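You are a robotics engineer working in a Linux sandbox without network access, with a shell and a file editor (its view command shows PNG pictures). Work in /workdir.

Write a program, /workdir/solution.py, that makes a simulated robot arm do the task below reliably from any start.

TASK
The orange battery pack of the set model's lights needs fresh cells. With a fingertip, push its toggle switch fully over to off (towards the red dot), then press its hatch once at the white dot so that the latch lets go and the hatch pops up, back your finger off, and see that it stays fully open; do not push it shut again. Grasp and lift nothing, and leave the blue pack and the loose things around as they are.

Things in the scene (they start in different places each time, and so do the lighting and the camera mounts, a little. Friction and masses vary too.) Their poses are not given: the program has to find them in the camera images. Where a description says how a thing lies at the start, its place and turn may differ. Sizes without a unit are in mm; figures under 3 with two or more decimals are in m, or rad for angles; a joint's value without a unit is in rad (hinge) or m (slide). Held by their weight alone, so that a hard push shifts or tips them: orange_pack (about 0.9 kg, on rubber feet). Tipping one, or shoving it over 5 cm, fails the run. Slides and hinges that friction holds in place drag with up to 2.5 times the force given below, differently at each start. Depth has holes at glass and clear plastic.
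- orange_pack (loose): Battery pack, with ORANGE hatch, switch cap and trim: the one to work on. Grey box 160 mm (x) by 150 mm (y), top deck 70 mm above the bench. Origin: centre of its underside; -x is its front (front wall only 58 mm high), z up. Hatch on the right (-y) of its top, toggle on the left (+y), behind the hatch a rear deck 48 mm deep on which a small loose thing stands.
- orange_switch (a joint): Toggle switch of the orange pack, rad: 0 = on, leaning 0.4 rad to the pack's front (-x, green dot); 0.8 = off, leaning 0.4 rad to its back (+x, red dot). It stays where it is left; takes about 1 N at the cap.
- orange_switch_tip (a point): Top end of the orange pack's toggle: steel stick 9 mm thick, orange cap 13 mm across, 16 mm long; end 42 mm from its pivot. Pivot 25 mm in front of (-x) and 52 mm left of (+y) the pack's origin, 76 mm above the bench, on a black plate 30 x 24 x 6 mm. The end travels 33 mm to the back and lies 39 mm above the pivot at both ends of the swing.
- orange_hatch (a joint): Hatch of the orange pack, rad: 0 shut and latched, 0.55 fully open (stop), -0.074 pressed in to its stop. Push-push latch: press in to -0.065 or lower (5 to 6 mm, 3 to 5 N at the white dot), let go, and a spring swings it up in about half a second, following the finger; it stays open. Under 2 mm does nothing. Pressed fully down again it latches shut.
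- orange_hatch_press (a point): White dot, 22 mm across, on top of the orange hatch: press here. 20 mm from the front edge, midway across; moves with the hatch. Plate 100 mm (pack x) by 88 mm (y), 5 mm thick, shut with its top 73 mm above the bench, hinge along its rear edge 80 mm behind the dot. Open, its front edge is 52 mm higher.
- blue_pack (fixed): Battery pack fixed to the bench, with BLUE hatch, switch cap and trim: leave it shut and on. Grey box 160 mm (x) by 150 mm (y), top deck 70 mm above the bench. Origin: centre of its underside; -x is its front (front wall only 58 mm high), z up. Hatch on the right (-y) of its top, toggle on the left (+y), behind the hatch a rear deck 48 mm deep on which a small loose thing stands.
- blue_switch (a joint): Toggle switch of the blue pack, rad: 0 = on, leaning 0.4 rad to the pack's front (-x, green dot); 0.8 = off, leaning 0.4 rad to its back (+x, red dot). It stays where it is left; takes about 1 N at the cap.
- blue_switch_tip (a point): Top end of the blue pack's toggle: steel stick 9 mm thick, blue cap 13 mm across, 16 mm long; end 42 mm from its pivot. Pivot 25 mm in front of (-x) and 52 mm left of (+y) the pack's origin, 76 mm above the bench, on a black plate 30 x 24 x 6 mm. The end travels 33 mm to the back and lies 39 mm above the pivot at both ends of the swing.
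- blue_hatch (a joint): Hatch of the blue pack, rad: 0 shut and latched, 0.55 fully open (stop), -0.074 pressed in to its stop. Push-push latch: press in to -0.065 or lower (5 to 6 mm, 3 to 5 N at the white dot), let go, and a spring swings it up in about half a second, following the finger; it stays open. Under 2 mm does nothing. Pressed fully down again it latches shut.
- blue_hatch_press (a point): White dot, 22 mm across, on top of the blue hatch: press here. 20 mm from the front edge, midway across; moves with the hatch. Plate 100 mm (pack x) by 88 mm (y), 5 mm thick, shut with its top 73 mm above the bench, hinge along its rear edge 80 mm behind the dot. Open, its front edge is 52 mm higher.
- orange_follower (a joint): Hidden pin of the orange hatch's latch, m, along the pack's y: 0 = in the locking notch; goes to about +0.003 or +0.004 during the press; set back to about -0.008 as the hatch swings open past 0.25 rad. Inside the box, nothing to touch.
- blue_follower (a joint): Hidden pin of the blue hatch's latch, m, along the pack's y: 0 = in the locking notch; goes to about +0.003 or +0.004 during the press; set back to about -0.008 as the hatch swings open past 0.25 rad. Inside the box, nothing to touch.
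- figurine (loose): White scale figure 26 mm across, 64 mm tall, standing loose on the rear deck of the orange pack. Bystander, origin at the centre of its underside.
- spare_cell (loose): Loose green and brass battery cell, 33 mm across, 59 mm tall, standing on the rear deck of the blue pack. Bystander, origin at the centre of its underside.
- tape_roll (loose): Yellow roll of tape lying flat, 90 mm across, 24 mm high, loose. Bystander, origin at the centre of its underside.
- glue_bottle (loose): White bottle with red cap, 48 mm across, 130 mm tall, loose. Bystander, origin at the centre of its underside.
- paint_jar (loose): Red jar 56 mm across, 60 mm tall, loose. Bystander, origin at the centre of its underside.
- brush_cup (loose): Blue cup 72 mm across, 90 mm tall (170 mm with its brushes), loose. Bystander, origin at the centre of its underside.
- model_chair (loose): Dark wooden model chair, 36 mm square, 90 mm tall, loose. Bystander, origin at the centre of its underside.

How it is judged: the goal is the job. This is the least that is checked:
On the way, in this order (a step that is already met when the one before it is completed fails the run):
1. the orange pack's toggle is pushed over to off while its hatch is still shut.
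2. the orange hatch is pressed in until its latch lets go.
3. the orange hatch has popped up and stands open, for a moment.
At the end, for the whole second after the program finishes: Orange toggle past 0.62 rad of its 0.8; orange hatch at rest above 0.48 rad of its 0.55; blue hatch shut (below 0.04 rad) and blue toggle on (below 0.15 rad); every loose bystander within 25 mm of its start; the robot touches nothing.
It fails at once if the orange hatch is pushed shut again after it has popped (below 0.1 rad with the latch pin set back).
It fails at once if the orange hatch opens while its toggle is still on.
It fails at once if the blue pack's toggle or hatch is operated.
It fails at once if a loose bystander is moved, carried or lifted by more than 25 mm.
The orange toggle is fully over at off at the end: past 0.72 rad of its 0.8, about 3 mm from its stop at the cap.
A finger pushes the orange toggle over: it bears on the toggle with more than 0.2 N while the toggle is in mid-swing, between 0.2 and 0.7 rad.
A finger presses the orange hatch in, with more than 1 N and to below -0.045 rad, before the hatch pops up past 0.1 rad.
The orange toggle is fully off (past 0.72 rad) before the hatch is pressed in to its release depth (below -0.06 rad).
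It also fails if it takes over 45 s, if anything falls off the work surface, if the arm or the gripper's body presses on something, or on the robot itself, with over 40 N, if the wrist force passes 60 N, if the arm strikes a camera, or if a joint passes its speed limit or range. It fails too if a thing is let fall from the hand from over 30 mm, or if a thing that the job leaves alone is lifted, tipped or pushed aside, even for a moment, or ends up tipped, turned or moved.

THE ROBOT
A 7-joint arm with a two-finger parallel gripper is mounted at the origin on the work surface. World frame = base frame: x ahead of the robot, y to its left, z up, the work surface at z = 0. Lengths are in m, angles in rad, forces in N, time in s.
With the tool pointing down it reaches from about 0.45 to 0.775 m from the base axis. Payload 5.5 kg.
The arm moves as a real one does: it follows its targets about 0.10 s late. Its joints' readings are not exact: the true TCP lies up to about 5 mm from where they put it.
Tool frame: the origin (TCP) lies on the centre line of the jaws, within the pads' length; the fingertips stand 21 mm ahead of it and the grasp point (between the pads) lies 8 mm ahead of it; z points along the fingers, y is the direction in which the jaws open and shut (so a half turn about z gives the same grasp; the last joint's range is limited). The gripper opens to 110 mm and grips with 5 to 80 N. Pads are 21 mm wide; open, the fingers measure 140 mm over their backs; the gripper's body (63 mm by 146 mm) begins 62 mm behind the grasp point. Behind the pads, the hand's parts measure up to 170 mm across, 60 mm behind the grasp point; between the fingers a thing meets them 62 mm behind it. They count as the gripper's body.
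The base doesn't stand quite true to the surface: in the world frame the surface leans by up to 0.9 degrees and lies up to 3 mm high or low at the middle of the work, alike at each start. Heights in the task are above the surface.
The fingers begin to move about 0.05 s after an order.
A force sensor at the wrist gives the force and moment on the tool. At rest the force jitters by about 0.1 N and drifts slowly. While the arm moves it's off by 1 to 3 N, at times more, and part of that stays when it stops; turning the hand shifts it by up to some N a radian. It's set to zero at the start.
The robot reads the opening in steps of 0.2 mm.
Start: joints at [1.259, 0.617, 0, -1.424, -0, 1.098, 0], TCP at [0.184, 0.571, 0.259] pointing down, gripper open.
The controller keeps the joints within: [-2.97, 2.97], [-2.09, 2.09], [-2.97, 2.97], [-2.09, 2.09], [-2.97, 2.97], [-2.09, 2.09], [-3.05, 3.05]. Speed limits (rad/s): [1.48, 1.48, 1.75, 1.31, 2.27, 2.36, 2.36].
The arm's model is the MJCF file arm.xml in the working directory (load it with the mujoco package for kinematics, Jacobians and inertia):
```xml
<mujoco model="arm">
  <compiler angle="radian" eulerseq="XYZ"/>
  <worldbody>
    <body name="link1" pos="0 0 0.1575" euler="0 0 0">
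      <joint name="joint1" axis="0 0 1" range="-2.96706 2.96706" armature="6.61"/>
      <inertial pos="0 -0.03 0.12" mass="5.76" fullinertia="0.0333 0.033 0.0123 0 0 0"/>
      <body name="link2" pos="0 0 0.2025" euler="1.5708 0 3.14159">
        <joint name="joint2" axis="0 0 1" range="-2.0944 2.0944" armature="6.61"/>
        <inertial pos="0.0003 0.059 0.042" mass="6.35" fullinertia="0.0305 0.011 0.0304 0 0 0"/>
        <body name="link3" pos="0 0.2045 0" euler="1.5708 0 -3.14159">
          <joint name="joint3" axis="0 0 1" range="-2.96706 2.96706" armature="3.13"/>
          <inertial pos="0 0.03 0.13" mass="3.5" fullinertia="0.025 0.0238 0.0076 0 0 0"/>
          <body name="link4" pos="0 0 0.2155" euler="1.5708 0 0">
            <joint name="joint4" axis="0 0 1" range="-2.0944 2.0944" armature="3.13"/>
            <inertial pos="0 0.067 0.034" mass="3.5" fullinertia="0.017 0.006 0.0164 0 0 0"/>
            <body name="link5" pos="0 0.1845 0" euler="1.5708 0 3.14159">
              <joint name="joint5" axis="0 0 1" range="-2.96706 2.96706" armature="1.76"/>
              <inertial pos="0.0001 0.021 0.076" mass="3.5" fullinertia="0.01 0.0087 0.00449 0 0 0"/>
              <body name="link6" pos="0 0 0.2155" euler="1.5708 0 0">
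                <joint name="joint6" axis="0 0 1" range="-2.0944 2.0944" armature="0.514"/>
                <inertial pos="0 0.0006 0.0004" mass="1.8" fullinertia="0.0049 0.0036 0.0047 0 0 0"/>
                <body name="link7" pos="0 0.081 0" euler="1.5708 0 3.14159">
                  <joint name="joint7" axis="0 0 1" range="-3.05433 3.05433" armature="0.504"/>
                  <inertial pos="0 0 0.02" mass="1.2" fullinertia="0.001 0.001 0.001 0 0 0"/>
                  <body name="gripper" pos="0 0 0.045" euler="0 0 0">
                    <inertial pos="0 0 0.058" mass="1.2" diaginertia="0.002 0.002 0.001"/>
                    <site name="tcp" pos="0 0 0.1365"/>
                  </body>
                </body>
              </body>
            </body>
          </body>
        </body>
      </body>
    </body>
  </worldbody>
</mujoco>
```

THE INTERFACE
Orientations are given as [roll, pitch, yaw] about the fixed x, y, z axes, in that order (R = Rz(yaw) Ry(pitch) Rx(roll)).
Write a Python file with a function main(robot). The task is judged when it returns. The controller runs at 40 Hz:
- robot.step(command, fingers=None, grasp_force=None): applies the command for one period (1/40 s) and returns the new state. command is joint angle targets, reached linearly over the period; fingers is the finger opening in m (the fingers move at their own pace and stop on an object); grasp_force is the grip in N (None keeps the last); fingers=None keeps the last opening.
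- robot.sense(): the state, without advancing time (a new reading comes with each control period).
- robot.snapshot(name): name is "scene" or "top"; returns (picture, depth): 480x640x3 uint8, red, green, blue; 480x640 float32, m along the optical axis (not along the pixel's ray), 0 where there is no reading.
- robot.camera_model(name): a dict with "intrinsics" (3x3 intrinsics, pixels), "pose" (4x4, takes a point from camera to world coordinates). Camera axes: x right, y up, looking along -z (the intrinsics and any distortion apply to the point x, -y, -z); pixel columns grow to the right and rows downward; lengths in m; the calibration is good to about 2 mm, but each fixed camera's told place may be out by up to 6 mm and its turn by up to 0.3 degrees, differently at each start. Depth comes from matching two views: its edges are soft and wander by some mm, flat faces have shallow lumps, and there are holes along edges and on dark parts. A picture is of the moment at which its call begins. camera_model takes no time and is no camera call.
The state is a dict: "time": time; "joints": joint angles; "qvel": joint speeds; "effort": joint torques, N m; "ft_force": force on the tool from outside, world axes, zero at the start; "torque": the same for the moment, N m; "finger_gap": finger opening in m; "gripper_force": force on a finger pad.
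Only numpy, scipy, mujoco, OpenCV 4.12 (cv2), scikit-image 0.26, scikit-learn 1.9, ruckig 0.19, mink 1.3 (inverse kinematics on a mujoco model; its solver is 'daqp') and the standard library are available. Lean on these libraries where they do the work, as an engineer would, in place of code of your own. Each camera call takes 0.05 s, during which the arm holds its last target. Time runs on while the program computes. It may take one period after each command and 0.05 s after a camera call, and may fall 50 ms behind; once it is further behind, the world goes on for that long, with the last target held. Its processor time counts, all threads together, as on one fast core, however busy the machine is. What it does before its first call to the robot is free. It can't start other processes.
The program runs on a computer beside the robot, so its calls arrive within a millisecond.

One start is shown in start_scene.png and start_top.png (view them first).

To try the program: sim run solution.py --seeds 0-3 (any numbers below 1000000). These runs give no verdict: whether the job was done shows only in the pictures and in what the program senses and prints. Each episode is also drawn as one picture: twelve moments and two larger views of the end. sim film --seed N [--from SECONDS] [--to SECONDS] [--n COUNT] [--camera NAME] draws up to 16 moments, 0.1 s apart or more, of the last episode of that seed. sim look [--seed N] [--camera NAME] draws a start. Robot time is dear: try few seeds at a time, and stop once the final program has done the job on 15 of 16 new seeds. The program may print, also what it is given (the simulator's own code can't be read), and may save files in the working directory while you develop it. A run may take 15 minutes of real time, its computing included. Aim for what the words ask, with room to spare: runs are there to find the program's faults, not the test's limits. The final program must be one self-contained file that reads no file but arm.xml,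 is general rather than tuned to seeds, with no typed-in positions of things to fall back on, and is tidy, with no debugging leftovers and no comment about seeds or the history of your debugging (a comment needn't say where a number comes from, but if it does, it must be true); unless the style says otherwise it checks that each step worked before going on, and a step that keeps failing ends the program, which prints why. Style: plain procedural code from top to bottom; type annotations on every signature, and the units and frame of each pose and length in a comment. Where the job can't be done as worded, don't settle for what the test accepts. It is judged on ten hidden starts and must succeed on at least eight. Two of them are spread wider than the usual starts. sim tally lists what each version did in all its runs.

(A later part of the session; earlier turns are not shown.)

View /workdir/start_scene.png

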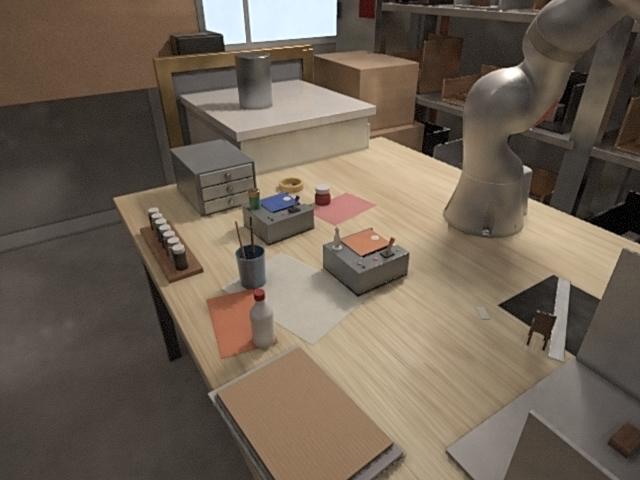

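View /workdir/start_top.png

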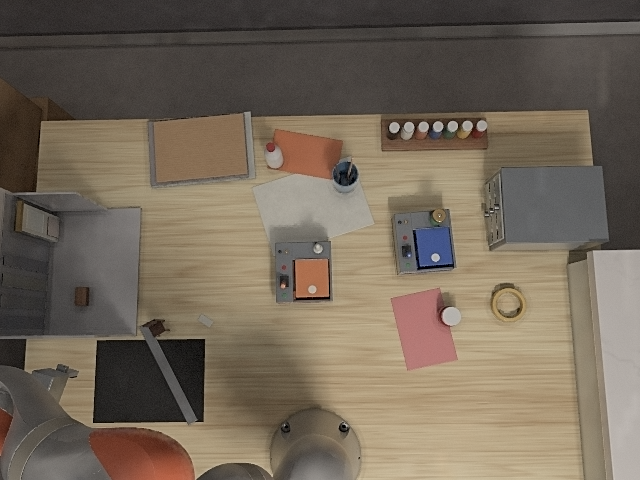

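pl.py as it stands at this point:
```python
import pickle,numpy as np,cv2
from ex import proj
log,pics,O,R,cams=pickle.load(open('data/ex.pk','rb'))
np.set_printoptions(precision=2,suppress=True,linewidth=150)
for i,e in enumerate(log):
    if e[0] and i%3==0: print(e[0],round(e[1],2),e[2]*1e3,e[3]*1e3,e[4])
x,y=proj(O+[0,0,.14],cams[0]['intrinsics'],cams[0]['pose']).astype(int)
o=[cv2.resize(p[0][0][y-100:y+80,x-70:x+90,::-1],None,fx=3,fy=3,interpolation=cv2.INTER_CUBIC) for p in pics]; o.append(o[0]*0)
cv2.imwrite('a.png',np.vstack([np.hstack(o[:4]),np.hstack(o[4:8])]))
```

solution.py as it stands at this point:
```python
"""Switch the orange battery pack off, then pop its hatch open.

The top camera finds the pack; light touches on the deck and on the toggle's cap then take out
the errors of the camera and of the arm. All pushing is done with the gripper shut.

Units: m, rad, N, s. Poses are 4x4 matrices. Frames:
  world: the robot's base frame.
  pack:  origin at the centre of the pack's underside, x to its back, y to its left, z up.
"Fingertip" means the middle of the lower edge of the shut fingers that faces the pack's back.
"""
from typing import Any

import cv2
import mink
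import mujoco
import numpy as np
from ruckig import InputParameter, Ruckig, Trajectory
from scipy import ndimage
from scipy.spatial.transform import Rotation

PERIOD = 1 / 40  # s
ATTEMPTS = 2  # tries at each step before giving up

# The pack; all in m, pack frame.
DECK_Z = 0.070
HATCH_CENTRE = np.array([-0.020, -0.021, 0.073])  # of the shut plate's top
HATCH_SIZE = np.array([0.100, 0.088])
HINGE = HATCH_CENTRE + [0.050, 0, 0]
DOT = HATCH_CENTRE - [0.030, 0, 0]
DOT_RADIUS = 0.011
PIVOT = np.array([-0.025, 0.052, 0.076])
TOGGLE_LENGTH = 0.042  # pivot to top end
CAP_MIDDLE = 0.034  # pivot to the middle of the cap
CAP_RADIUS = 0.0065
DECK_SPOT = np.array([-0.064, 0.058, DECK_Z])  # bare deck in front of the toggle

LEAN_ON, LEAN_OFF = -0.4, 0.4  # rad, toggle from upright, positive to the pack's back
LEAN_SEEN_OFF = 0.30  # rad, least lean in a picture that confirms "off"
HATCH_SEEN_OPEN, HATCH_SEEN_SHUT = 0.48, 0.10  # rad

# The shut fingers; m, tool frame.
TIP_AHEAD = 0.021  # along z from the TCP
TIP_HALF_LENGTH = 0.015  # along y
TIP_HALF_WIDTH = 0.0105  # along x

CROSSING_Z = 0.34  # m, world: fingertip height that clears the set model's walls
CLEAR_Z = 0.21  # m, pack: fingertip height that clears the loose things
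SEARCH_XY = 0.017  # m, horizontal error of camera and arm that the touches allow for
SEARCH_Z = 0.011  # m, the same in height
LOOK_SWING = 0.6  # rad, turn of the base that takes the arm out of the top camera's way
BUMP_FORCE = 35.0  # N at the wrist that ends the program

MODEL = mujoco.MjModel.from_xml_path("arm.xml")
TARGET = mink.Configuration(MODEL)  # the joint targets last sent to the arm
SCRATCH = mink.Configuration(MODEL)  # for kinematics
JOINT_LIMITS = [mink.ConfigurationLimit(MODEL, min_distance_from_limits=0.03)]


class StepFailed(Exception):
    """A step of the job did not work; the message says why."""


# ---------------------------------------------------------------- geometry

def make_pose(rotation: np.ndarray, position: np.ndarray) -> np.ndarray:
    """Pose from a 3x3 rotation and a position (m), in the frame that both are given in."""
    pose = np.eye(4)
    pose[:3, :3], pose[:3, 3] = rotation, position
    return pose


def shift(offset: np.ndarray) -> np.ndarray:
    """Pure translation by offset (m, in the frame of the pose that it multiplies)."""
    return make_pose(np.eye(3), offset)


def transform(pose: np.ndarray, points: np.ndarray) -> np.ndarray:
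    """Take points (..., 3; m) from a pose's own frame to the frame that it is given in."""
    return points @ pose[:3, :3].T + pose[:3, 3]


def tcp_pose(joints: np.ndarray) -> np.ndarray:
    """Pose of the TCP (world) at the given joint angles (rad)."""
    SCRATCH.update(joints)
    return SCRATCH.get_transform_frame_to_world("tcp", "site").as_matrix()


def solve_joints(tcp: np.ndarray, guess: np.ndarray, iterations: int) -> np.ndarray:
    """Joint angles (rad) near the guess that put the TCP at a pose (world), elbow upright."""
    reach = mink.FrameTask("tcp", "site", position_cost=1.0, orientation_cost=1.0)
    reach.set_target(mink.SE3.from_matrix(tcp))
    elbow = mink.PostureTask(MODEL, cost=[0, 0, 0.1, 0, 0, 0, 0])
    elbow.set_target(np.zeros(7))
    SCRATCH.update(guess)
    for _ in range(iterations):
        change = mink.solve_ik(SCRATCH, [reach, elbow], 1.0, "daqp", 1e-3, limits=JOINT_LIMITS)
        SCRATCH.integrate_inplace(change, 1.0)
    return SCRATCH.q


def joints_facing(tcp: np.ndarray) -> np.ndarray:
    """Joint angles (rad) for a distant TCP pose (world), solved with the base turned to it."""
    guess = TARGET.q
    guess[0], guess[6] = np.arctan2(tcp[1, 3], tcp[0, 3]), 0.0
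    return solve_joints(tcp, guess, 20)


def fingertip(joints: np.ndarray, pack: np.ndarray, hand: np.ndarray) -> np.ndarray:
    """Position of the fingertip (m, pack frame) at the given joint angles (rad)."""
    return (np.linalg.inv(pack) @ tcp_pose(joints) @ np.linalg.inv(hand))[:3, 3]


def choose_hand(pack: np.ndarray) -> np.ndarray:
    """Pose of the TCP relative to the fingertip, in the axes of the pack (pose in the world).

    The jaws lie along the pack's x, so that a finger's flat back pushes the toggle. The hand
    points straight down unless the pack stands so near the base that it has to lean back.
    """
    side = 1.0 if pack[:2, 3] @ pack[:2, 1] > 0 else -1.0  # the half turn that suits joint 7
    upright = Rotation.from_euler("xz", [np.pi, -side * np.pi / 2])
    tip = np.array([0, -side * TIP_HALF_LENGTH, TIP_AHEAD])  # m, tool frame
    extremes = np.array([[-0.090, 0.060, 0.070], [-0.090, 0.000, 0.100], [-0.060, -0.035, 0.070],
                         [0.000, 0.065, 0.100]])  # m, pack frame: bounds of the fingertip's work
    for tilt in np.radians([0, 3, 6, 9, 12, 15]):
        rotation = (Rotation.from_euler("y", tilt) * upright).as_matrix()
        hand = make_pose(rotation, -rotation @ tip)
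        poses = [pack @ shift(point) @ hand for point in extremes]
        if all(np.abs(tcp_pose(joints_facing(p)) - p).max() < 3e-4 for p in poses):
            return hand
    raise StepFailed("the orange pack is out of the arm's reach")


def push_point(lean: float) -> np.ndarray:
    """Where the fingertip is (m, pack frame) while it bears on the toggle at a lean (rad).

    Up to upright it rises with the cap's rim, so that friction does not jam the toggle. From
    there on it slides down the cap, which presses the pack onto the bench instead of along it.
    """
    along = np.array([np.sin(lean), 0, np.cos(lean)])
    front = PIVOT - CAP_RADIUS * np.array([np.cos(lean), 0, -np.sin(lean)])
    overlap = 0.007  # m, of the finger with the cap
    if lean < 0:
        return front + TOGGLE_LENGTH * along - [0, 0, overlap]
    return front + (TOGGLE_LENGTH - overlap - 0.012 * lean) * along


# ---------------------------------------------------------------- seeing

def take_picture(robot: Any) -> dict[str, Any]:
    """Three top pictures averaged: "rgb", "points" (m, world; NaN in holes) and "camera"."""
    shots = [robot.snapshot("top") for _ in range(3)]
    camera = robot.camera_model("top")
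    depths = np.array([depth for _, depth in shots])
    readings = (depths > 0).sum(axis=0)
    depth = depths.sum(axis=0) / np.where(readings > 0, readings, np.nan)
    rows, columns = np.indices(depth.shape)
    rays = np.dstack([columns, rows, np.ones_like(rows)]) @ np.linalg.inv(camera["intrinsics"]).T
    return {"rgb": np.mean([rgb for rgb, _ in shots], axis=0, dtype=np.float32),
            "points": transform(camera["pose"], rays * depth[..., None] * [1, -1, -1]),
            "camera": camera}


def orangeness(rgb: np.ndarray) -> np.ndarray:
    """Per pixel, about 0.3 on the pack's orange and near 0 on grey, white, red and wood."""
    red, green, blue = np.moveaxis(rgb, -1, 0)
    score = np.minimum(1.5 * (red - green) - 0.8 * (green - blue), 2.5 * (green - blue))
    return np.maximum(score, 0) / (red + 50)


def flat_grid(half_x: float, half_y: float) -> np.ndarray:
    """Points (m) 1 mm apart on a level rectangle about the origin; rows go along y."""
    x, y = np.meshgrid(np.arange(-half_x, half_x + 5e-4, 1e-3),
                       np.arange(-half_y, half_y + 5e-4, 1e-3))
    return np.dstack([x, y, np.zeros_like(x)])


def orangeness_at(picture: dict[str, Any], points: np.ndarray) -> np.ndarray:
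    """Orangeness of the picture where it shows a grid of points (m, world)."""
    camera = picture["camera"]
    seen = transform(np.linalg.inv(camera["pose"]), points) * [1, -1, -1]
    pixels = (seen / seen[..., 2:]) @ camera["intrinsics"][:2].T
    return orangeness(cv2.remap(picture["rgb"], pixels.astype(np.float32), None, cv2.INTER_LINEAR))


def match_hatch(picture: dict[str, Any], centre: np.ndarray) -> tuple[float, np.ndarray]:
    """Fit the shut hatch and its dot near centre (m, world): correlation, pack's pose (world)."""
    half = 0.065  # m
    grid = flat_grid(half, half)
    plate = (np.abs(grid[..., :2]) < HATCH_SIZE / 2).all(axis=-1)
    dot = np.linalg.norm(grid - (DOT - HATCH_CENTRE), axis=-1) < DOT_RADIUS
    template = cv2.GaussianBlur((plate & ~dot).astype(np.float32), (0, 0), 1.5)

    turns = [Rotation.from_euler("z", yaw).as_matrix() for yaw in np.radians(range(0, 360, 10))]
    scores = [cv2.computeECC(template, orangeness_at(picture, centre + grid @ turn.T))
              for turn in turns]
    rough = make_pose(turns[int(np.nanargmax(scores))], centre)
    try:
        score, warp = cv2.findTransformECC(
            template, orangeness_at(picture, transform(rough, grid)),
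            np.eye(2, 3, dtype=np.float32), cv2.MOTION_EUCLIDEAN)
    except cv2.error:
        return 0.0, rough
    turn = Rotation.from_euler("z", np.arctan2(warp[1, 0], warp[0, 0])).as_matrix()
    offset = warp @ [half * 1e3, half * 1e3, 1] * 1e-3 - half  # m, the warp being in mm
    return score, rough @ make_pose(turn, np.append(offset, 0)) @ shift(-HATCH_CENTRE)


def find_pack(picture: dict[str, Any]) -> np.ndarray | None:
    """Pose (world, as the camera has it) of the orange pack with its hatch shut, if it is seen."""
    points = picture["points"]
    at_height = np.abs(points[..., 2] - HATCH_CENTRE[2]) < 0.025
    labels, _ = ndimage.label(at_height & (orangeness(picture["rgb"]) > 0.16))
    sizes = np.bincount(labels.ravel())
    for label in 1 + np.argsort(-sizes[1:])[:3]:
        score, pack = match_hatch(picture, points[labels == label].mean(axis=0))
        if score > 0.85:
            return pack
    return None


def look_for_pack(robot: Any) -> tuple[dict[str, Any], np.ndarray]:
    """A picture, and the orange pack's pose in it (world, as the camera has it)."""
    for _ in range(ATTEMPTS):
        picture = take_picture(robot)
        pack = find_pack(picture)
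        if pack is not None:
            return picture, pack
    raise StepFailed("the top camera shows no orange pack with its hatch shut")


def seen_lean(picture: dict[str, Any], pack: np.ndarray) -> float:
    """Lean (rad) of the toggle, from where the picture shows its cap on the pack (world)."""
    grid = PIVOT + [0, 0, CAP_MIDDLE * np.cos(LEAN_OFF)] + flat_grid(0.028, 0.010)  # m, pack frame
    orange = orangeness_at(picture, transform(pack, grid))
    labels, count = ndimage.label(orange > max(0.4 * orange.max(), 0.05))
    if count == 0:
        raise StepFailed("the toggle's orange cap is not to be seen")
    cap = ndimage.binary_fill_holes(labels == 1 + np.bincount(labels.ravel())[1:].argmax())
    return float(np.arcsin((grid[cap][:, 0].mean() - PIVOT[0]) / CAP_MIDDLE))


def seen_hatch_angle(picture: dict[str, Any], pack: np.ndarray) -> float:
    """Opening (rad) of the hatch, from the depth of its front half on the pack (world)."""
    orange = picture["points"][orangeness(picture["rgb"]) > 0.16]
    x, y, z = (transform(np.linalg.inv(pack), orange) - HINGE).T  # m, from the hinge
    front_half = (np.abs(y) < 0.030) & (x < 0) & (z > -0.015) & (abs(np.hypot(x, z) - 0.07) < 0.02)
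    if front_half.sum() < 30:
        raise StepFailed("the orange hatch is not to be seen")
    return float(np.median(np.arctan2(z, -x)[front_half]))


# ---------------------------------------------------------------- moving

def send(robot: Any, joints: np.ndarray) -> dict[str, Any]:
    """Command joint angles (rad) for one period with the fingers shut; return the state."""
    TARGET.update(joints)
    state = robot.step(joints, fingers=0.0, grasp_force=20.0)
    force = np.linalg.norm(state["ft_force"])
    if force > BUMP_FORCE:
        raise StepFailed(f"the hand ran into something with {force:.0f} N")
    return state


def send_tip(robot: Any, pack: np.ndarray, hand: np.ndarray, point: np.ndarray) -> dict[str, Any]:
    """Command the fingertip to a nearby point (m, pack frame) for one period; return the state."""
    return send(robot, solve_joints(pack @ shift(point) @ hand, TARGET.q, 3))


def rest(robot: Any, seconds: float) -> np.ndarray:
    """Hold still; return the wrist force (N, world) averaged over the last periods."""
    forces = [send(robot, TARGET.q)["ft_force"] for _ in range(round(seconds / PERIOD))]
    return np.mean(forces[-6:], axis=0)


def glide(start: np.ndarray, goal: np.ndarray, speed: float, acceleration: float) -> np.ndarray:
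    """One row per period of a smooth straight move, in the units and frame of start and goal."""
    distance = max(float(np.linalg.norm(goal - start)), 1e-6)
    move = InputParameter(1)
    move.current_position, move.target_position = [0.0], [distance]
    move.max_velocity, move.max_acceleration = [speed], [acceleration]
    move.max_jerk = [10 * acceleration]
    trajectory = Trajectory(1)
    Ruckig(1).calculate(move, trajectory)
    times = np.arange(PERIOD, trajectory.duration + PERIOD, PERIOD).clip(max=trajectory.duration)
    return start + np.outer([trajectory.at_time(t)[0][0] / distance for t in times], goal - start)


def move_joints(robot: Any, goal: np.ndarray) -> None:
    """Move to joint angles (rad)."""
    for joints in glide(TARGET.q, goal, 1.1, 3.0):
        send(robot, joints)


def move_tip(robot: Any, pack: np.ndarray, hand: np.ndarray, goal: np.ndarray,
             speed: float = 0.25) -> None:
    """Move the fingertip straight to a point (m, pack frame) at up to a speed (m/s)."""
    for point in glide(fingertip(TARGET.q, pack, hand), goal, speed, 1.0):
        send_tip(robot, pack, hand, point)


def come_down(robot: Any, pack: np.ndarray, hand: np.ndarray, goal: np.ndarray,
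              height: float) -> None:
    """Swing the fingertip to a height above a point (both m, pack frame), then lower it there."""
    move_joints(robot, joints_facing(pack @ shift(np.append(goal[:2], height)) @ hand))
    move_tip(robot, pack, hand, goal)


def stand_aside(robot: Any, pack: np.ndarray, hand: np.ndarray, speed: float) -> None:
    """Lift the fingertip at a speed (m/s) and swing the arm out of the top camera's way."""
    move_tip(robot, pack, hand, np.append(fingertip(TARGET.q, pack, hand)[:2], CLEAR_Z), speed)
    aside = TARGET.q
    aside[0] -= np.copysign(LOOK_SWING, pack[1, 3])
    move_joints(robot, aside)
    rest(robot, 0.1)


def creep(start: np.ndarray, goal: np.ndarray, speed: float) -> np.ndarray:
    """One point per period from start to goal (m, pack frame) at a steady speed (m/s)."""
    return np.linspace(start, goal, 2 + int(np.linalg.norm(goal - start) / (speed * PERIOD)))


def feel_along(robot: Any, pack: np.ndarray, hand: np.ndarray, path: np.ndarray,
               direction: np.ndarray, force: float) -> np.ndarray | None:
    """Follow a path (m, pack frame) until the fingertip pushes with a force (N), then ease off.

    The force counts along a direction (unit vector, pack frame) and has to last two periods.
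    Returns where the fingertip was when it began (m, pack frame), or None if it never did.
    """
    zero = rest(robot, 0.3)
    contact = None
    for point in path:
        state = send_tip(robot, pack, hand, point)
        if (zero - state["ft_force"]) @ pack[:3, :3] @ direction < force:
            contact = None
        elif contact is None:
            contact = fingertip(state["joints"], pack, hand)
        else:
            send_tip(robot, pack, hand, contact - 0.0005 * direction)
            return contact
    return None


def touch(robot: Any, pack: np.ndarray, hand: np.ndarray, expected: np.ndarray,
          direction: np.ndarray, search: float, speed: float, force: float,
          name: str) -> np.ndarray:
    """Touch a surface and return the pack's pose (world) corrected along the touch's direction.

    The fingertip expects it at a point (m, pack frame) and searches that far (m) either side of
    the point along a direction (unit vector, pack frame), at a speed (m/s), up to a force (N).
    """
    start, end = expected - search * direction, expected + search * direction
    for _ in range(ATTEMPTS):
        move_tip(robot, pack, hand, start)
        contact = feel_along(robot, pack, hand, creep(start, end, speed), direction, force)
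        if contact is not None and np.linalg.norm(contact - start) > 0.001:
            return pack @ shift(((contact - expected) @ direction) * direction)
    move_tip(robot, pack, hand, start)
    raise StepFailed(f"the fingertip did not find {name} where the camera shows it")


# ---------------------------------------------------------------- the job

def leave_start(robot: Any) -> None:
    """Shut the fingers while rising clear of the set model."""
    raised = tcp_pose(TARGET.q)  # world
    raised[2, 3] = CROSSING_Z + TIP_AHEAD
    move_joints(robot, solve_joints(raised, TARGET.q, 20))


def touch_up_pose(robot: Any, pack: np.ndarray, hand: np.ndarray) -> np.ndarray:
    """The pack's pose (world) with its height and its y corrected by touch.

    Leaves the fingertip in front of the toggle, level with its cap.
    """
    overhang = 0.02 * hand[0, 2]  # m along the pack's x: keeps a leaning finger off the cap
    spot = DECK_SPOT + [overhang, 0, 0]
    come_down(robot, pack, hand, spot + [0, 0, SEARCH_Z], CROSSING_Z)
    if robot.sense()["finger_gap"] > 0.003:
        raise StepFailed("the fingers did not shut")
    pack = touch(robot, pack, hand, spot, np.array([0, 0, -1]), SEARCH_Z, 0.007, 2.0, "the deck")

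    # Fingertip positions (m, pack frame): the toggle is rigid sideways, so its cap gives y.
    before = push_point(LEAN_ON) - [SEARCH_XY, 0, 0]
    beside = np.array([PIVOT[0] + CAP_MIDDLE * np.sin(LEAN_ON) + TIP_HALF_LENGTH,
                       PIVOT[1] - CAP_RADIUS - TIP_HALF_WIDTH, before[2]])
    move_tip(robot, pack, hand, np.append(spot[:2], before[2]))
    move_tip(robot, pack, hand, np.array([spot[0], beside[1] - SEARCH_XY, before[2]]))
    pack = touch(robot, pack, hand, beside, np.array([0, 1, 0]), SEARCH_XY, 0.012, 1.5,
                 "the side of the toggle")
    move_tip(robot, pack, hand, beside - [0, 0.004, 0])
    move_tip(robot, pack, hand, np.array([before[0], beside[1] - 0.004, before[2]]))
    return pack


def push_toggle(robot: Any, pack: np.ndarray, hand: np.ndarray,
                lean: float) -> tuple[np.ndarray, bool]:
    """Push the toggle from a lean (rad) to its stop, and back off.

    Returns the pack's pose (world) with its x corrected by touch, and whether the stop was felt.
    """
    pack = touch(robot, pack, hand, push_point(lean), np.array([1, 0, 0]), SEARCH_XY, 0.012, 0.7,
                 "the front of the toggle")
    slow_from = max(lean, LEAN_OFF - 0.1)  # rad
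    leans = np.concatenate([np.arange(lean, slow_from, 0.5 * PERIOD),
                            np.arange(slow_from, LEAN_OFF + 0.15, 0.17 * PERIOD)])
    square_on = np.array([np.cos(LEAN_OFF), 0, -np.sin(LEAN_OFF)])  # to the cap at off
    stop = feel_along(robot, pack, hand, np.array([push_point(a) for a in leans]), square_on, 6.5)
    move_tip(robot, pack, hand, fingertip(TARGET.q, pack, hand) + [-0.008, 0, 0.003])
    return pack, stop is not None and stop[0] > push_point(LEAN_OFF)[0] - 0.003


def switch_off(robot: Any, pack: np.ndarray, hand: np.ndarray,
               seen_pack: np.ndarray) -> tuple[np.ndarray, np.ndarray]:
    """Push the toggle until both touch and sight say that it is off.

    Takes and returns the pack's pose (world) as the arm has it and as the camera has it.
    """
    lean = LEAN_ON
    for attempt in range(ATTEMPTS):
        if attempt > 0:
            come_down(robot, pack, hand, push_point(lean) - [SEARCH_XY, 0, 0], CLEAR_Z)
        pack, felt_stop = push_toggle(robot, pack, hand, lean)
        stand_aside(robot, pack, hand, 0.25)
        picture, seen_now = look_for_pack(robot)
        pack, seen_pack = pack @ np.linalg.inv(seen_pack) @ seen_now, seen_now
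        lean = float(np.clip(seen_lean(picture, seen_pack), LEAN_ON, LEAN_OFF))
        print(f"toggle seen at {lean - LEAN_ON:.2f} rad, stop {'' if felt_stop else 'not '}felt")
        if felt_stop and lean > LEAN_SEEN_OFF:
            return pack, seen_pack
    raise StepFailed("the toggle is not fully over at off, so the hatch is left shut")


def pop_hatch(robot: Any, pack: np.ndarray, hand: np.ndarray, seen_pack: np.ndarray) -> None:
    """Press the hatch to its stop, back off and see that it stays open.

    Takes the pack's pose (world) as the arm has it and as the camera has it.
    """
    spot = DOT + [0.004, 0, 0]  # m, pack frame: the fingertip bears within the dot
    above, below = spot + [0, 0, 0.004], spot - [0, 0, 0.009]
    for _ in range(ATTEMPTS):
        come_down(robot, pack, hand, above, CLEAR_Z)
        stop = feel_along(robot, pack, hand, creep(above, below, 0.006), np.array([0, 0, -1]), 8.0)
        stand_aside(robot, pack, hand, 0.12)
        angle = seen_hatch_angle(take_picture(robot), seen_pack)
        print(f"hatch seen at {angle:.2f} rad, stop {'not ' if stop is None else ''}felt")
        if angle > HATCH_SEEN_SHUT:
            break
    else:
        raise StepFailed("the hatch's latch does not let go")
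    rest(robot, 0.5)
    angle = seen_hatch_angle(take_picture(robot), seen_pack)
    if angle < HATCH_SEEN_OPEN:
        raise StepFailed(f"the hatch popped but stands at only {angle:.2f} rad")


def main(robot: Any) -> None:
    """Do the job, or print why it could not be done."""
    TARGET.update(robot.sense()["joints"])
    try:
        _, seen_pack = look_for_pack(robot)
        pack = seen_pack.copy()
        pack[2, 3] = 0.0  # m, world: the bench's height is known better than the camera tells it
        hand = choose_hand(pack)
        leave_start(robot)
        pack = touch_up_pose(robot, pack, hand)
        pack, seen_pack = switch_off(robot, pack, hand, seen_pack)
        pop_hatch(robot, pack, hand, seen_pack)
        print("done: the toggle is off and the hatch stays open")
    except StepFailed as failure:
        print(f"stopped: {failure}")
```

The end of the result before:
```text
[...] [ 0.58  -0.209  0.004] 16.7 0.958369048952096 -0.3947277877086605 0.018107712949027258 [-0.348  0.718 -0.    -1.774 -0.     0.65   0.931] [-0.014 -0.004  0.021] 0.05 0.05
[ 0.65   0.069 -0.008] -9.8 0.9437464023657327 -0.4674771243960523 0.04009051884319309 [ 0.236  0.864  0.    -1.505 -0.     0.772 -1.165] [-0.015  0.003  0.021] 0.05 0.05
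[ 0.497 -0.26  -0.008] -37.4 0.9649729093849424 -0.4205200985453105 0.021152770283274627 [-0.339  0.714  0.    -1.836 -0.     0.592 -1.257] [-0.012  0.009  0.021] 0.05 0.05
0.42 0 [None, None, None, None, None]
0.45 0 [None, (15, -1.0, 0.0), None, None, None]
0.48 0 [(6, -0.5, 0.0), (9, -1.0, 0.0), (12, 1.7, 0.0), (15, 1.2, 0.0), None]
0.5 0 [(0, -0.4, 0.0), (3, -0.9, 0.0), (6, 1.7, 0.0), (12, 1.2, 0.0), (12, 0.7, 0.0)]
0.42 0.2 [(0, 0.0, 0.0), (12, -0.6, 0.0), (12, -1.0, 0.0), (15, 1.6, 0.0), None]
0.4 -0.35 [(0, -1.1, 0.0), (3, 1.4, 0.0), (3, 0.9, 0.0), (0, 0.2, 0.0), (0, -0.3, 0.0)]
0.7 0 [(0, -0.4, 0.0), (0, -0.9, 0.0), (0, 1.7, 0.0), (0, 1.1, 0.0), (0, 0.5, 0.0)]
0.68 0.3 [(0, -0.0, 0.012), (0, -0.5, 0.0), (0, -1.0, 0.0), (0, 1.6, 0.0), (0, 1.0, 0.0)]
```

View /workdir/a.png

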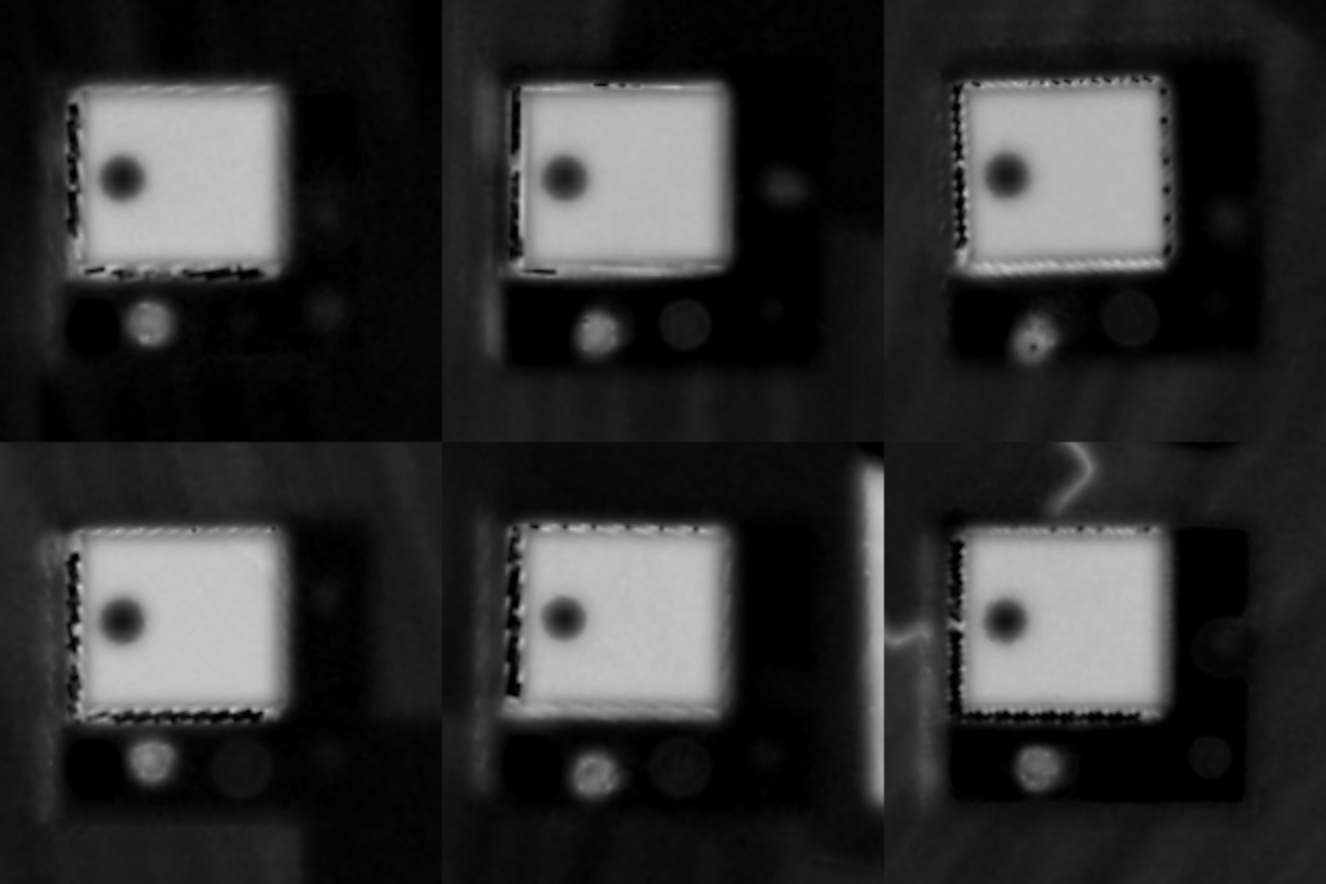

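```bash
cd /workdir; python - <<'E'
s=open('solution.py').read()
def rep(a,b):
    global s
    assert s.count(a)==1,a
    s=s.replace(a,b)
rep("""    return np.maximum(score, 0) / (red + 50)
""","""    lit = np.clip((green - 25) / 45, 0, 1)  # colour bleeds into the dark gap round the hatch
    return lit * np.maximum(score, 0) / (red + 50)
""")
rep("points[labels == label].mean(axis=0)","np.median(points[labels == label], axis=0)")
rep("min_distance_from_limits=0.03","min_distance_from_limits=0.02")
rep("""    extremes = np.array([[-0.090, 0.060, 0.070], [-0.090, 0.000, 0.100], [-0.060, -0.035, 0.070],
                         [0.000, 0.065, 0.100]])  # m, pack frame: bounds of the fingertip's work
    for tilt in np.radians([0, 3, 6, 9, 12, 15]):""","""    extremes = np.array([[-0.070, 0.070, 0.070], [-0.070, 0.015, 0.095], [-0.063, -0.038, 0.065],
                         [0.000, 0.070, 0.105]])  # m, pack frame: bounds of the fingertip's work
    for tilt in np.radians(range(0, 19, 3)):""")
rep("""    before = push_point(LEAN_ON) - [SEARCH_XY, 0, 0]
""","")
rep("PIVOT[1] - CAP_RADIUS - TIP_HALF_WIDTH, before[2]])","PIVOT[1] - CAP_RADIUS - TIP_HALF_WIDTH, PIVOT[2] + 0.022])")
rep("np.append(spot[:2], before[2])","np.append(spot[:2], beside[2])")
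rep("beside[1] - SEARCH_XY, before[2]]","beside[1] - SEARCH_XY, beside[2]]")
rep("np.array([before[0], beside[1] - 0.004, before[2]])","np.array([spot[0], beside[1] - 0.004, beside[2]])")
rep("""    pack = touch(robot, pack, hand, push_point(lean), np.array([1, 0, 0]), SEARCH_XY, 0.012, 0.7,
""","""    overhang = OVERLAP * hand[0, 2] if lean < 0 else 0.0  # m: a leaning finger meets the rim early
    front = push_point(lean) + [overhang, 0, 0]  # m, pack frame
    pack = touch(robot, pack, hand, front, np.array([1, 0, 0]), SEARCH_XY, 0.012, 0.7,
""")
rep("    overlap = 0.007  # m, of the finger with the cap\n","")
s=s.replace("overlap]","OVERLAP]").replace("- overlap -","- OVERLAP -")
rep("LOOK_SWING = 0.6","OVERLAP = 0.007  # m, how far the fingertip reaches below the cap's rim\nLOOK_SWING = 0.6")
rep("LEAN_OFF + 0.15","LEAN_OFF + 0.2")
open('solution.py','w').write(s)
E
python off.py
cat > mk.py <<'E'
s=open('solution.py').read()
s+='''

import pickle,time
_main=main
LOG=[];PICS=[];EV=[]
_send=send
def send(robot,joints):
    st=_send(robot,joints); LOG.append((st['time'],joints.copy(),st['joints'],st['ft_force'])); return st
_feel=feel_along
def feel_along(robot,pack,hand,path,direction,force):
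    i=len(LOG); r=_feel(robot,pack,hand,path,direction,force); EV.append((i,len(LOG),pack,hand,direction,force,r)); return r
_touch=touch
def touch(robot,pack,*a):
    r=_touch(robot,pack,*a); print(a[-1],((np.linalg.inv(pack)@r)[:3,3]*1e3).round(1),'t',round(LOG[-1][0],1)); return r
_tp=take_picture
def take_picture(robot):
    p=_tp(robot); PICS.append(p); return p
_lp=look_for_pack
SE=[]
def look_for_pack(robot):
    r=_lp(robot); SE.append(r[1]); p=np.linalg.inv(SE[0])@r[1] if len(SE)>1 else r[1]
    print('pack' if len(SE)==1 else 'moved',(p[:3,3]*1e3).round(1),np.degrees(np.arctan2(p[1,0],p[0,0])).round(1)); return r
def main(robot):
    _main(robot)
    if EV: print('tilt',np.degrees(np.arcsin(-EV[0][3][0,2])).round(),'final',round(seen_hatch_angle(PICS[-1],SE[-1]),3))
    pickle.dump((LOG,EV,PICS,SE),open('data/r_%d_%d.pk'%(SE[0][0,3]*1e3,SE[0][1,3]*1e3),'wb'))
'''
open('dbg.py','w').write(s)
E
python mk.py
```

```text
[ 0.526 -0.118 -0.002] 7.9 0.9781866964989512 -0.5528248224106211 0.01617821024040972 [-0.162  0.63  -0.    -1.995 -0.     0.518  1.27 ] [-0.015 -0.002  0.021] 0.08 0.04
[ 0.579  0.146 -0.001] -0.7 0.9809995990945591 -0.49981244496338273 0.012868119271329114 [ 0.39   0.762  0.    -1.702 -0.     0.678 -1.169] [-0.015  0.     0.021] 0.06 0.04
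[0.542 0.247 0.001] -22.7 0.9750838064331293 -0.4756778807492174 0.020229027204298748 [ 0.592  0.839  0.    -1.528 -0.     0.774 -0.583] [-0.014  0.006  0.021] 0.05 0.05
[ 0.581 -0.209  0.006] 16.2 0.9752158668396046 -0.4931963755871761 -0.0009291279440489537 [-0.345  0.717 -0.    -1.77  -0.     0.654  0.944] [-0.014 -0.004  0.021] 0.05 0.05
[ 0.65   0.069 -0.006] -9.2 0.9712220021241523 -0.5232522614721494 0.01983938787323083 [ 0.235  0.861  0.    -1.507 -0.     0.773 -1.176] [-0.015  0.002  0.021] 0.05 0.04
[ 0.498 -0.26  -0.008] -37.0 0.9750343638524911 -0.4922022618119091 0.012493800508175584 [-0.339  0.713  0.    -1.836 -0.     0.593 -1.264] [-0.012  0.009  0.021] 0.05 0.04
0.42 0 [None, None, (18, 1.7, 0.0), None, None]
0.45 0 [(18, -0.6, 0.0), (15, -1.0, 0.0), (12, 1.7, 0.0), (18, 1.2, 0.0), None]
0.48 0 [(6, -0.5, 0.0), (6, -0.9, 0.0), (6, 1.7, 0.0), (12, 1.2, 0.0), (18, 0.7, 0.0)]
0.5 0 [(0, -0.4, 0.0), (3, -0.9, 0.0), (3, 1.7, 0.0), (6, 1.1, 0.0), (9, 0.6, 0.0)]
0.42 0.2 [(0, 0.0, 0.0), (12, -0.6, 0.0), (9, -1.0, 0.0), (9, 1.6, 0.0), (15, 1.2, 0.0)]
0.4 -0.35 [(0, -1.1, 0.0), (0, 1.4, 0.0), (0, 0.8, 0.0), (0, 0.2, 0.0), (0, -0.3, 0.0)]
0.7 0 [(0, -0.4, 0.0), (0, -0.9, 0.0), (0, 1.7, 0.0), (0, 1.1, 0.0), (0, 0.5, 0.0)]
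0.68 0.3 [(0, -0.0, 0.012), (0, -0.5, 0.0), (0, -1.0, 0.0), (0, 1.6, 0.0), (0, 1.0, 0.0)]
```

```bash
cd /workdir; sed -i 's/HATCH_CENTRE = np.array(\[-0.020/HATCH_CENTRE = np.array([-0.018/' solution.py; python mk.py; python off.py | head -6 | cut -c1-90; sim run dbg.py --seeds 1-3
cat > pl.py <<'E'
import pickle,glob,sys,os,numpy as np,cv2,solution as S
fs=sorted(glob.glob('data/r_*.pk'),key=os.path.getmtime)[-int(sys.argv[1]):]
rows=[]
for f in fs:
    LOG,EV,PICS,SE=pickle.load(open(f,'rb')); row=[]; pk=[]
    for i,j,pack,hand,d,th,r in EV[:5]:
        im=np.full((200,380,3),255,'u1'); F=np.array([l[3] for l in LOG[i:j+15]]); F=(F-F[6:12].mean(0))@pack[:3,:3]
        for v in range(-8,13,2): cv2.line(im,(0,120-v*10),(380,120-v*10),(220,)*3 if v else (0,0,0))
        for k,c in enumerate(((0,0,255),(0,160,0),(255,0,0))): cv2.polylines(im,[np.c_[np.arange(len(F))*2.4,120-F[:,k]*10].astype('i4')],False,c)
        cv2.putText(im,f[7:-3]+(' None' if r is None else ' '+str((r*1e3).round(1))),(5,15),0,.45,(0,0,0)); im[:,-1]=0; im[-1]=0; row.append(im)
        pk.append((round(float(np.linalg.norm(F,axis=1).max()),1),round(float((-F@d)[12:max(13,j-i-8)].max()),1)))
    print(f,pk)
    rows.append(np.hstack(row+[row[0]*0]*(5-len(row))))
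cv2.imwrite('a.png',np.vstack(rows))
E
python pl.py 3
```

View /workdir/a.png

```text
[ 0.524 -0.119 -0.002] 7.9 0.9781866964989512 -0.485069497782388 0.01617821024040972 [-0.1
[ 0.577  0.146 -0.001] -0.7 0.9809995990945591 -0.4339273508397893 0.012868119271329114 [ 
[0.54  0.247 0.001] -22.7 0.9750838064331293 -0.4105543221009994 0.02022902720429873 [ 0.5
[ 0.579 -0.21   0.006] 16.2 0.9752158668396046 -0.4275254168373382 -0.0009291279440489537 
[ 0.648  0.07  -0.006] -9.2 0.9712220021241523 -0.45657480087341107 0.01983938787323083 [ 
[ 0.496 -0.258 -0.008] -37.0 0.9750343638524911 -0.42656312393710594 0.012493800508175584 
seed 1: ran (26.02 s, 0.17 s of it while the program computed)
  peaks (forces smoothed over 0.04 s; joint_speed as a share of its limit): {'wrist_N': 16.25, 'joint_speed': 0.73}
  printed:
    pack [ 523.6 -118.7   -1.5] 7.9
    the deck [0. 0. 2.] t 6.5
    the side of the toggle [  0.  -12.2   0. ] t 8.8
    the front of the toggle [1.9 0.  0. ] t 12.1
    moved [-0.4  0.8 -0.3] 0.1
    toggle seen at 0.79 rad, stop felt
    hatch seen at 0.56 rad, stop felt
    done: the toggle is off and the hatch stays open
    tilt -0.0 final 0.572
seed 2: ran (25.3 s, 0.25 s of it while the program computed)
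  peaks (forces smoothed over 0.04 s; joint_speed as a share of its limit): {'wrist_N': 15.74, 'joint_speed': 0.73}
  printed:
    pack [576.5 146.5  -1.6] -0.7
    the deck [0.  0.  2.6] t 5.9
    the side of the toggle [ 0.  -4.1  0. ] t 8.9
    the front of the toggle [-7.9 -0.   0. ] t 11.3
    moved [-0.1  0.7 -0.1] 0.1
    toggle seen at 0.79 rad, stop felt
    hatch seen at 0.55 rad, stop felt
    done: the toggle is off and the hatch stays open
    tilt 0.0 final 0.558
seed 3: ran (26.98 s, 0.18 s of it while the program computed)
  peaks (forces smoothed over 0.04 s; joint_speed as a share of its limit): {'wrist_N': 19.82, 'joint_speed': 0.73}
  printed:
    pack [ 578.9 -209.8    6. ] 16.1
    the deck [0.  0.  2.1] t 6.4
    the side of the toggle [-0.   2.8  0. ] t 10.0
    the front of the toggle [-0.8 -0.   0. ] t 13.0
    moved [-0.1  0.2  0.2] -0.0
    toggle seen at 0.80 rad, stop felt
    hatch seen at 0.55 rad, stop felt
    done: the toggle is off and the hatch stays open
    tilt -0.0 final 0.554
seed 1 drawn, picture: /workdir/pics/film_11_1.png
seed 2 drawn, picture: /workdir/pics/film_11_2.png
seed 3 drawn, picture: /workdir/pics/film_11_3.png
3 run
data/r_576_146.pk [(21.2, 0.3), (5.0, 0.4), (2.7, 0.2), (9.5, 3.0), (13.2, 3.6)]
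data/r_523_-118.pk [(22.6, 0.4), (4.1, 0.6), (3.3, 0.4), (9.5, 3.0), (12.8, 3.8)]
data/r_578_-209.pk [(25.7, 0.3), (4.1, 0.3), (3.6, 0.5), (9.9, 2.3), (13.5, 4.1)]
```

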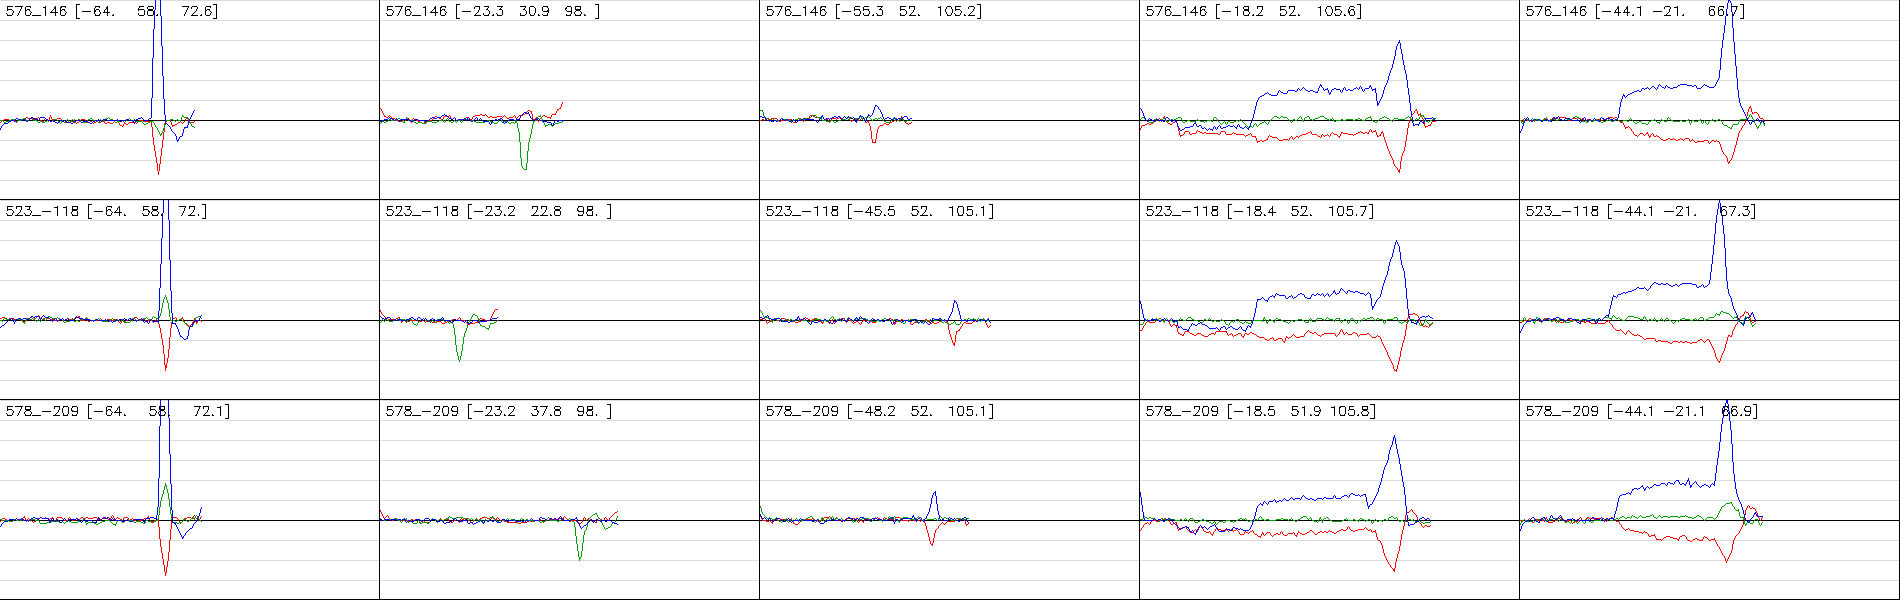

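```bash
cd /workdir; sed -i 's/SEARCH_XY = 0.017/SEARCH_XY = 0.021/; s/SEARCH_Z = 0.011/SEARCH_Z = 0.010/; s/SEARCH_Z, 0.007, 2.0/SEARCH_Z, 0.004, 1.5/; s/SEARCH_XY, 0.012, 0.7,/SEARCH_XY, 0.012, 0.8,/' solution.py; python mk.py
sed 's/range(0, 19, 3)/[18]/' dbg.py > t1.py
sed 's/^    square_on = /    if lean < -0.35: leans = leans[:42]\n    square_on = /' dbg.py > t2.py
sim run t1.py --seeds 4-5; sim run t2.py --seeds 6; python pl.py 3
```

View /workdir/a.png

```text
seed 4: ran (27.96 s, 0.26 s of it while the program computed)
  peaks (forces smoothed over 0.04 s; joint_speed as a share of its limit): {'wrist_N': 10.23, 'joint_speed': 0.74}
  printed:
    pack [648.3  69.7  -5.8] -9.1
    the deck [0.  0.  2.4] t 6.8
    the side of the toggle [ 0.  -0.8  0. ] t 10.5
    the front of the toggle [4. 0. 0.] t 14.2
    moved [ 0.2  0.6 -0.2] 0.3
    toggle seen at 0.76 rad, stop felt
    hatch seen at 0.58 rad, stop felt
    done: the toggle is off and the hatch stays open
    tilt 18.0 final 0.571
seed 5: ran (28.36 s, 0.21 s of it while the program computed)
  peaks (forces smoothed over 0.04 s; joint_speed as a share of its limit): {'wrist_N': 11.24, 'joint_speed': 0.73}
  printed:
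    pack [ 496.5 -258.4   -7.6] -37.0
    the deck [ 0.  -0.   2.1] t 7.2
    the side of the toggle [ 0.  -1.1  0. ] t 10.9
    the front of the toggle [1.3 0.  0. ] t 14.4
    moved [-0.1  0.   0.3] -0.4
    toggle seen at 0.78 rad, stop felt
    hatch seen at 0.55 rad, stop felt
    done: the toggle is off and the hatch stays open
    tilt 18.0 final 0.558
seed 4 drawn, picture: /workdir/pics/film_13_4.png
seed 5 drawn, picture: /workdir/pics/film_13_5.png
2 run
seed 6: ran (34.69 s, 0.27 s of it while the program computed)
  peaks (forces smoothed over 0.04 s; joint_speed as a share of its limit): {'wrist_N': 12.61, 'joint_speed': 0.73}
  printed:
    pack [484.5 223.8   1.9] 1.0
    the deck [0.  0.  2.8] t 6.3
    the side of the toggle [0. 1. 0.] t 10.1
    the front of the toggle [4.1 0.  0. ] t 13.9
    moved [-0.5  0.6 -0.2] 0.2
    toggle seen at 0.51 rad, stop not felt
    the front of the toggle [0.2 0.  0. ] t 21.7
    moved [-0.5  0.5  0.1] 0.2
    toggle seen at 0.77 rad, stop felt
    hatch seen at 0.56 rad, stop felt
    done: the toggle is off and the hatch stays open
    tilt 0.0 final 0.557
seed 6 drawn, picture: /workdir/pics/film_14_6.png
1 run
data/r_648_69.pk [(5.5, 0.4), (4.6, 0.5), (2.2, 0.5), (11.4, 3.0), (11.5, 3.5)]
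data/r_496_-258.pk [(6.4, 0.4), (5.5, 0.3), (2.0, 0.4), (12.0, 3.5), (12.6, 3.8)]
data/r_484_223.pk [(14.4, 0.2), (4.9, 0.5), (2.3, 0.3), (1.9, 0.9), (1.1, 0.4)]
```

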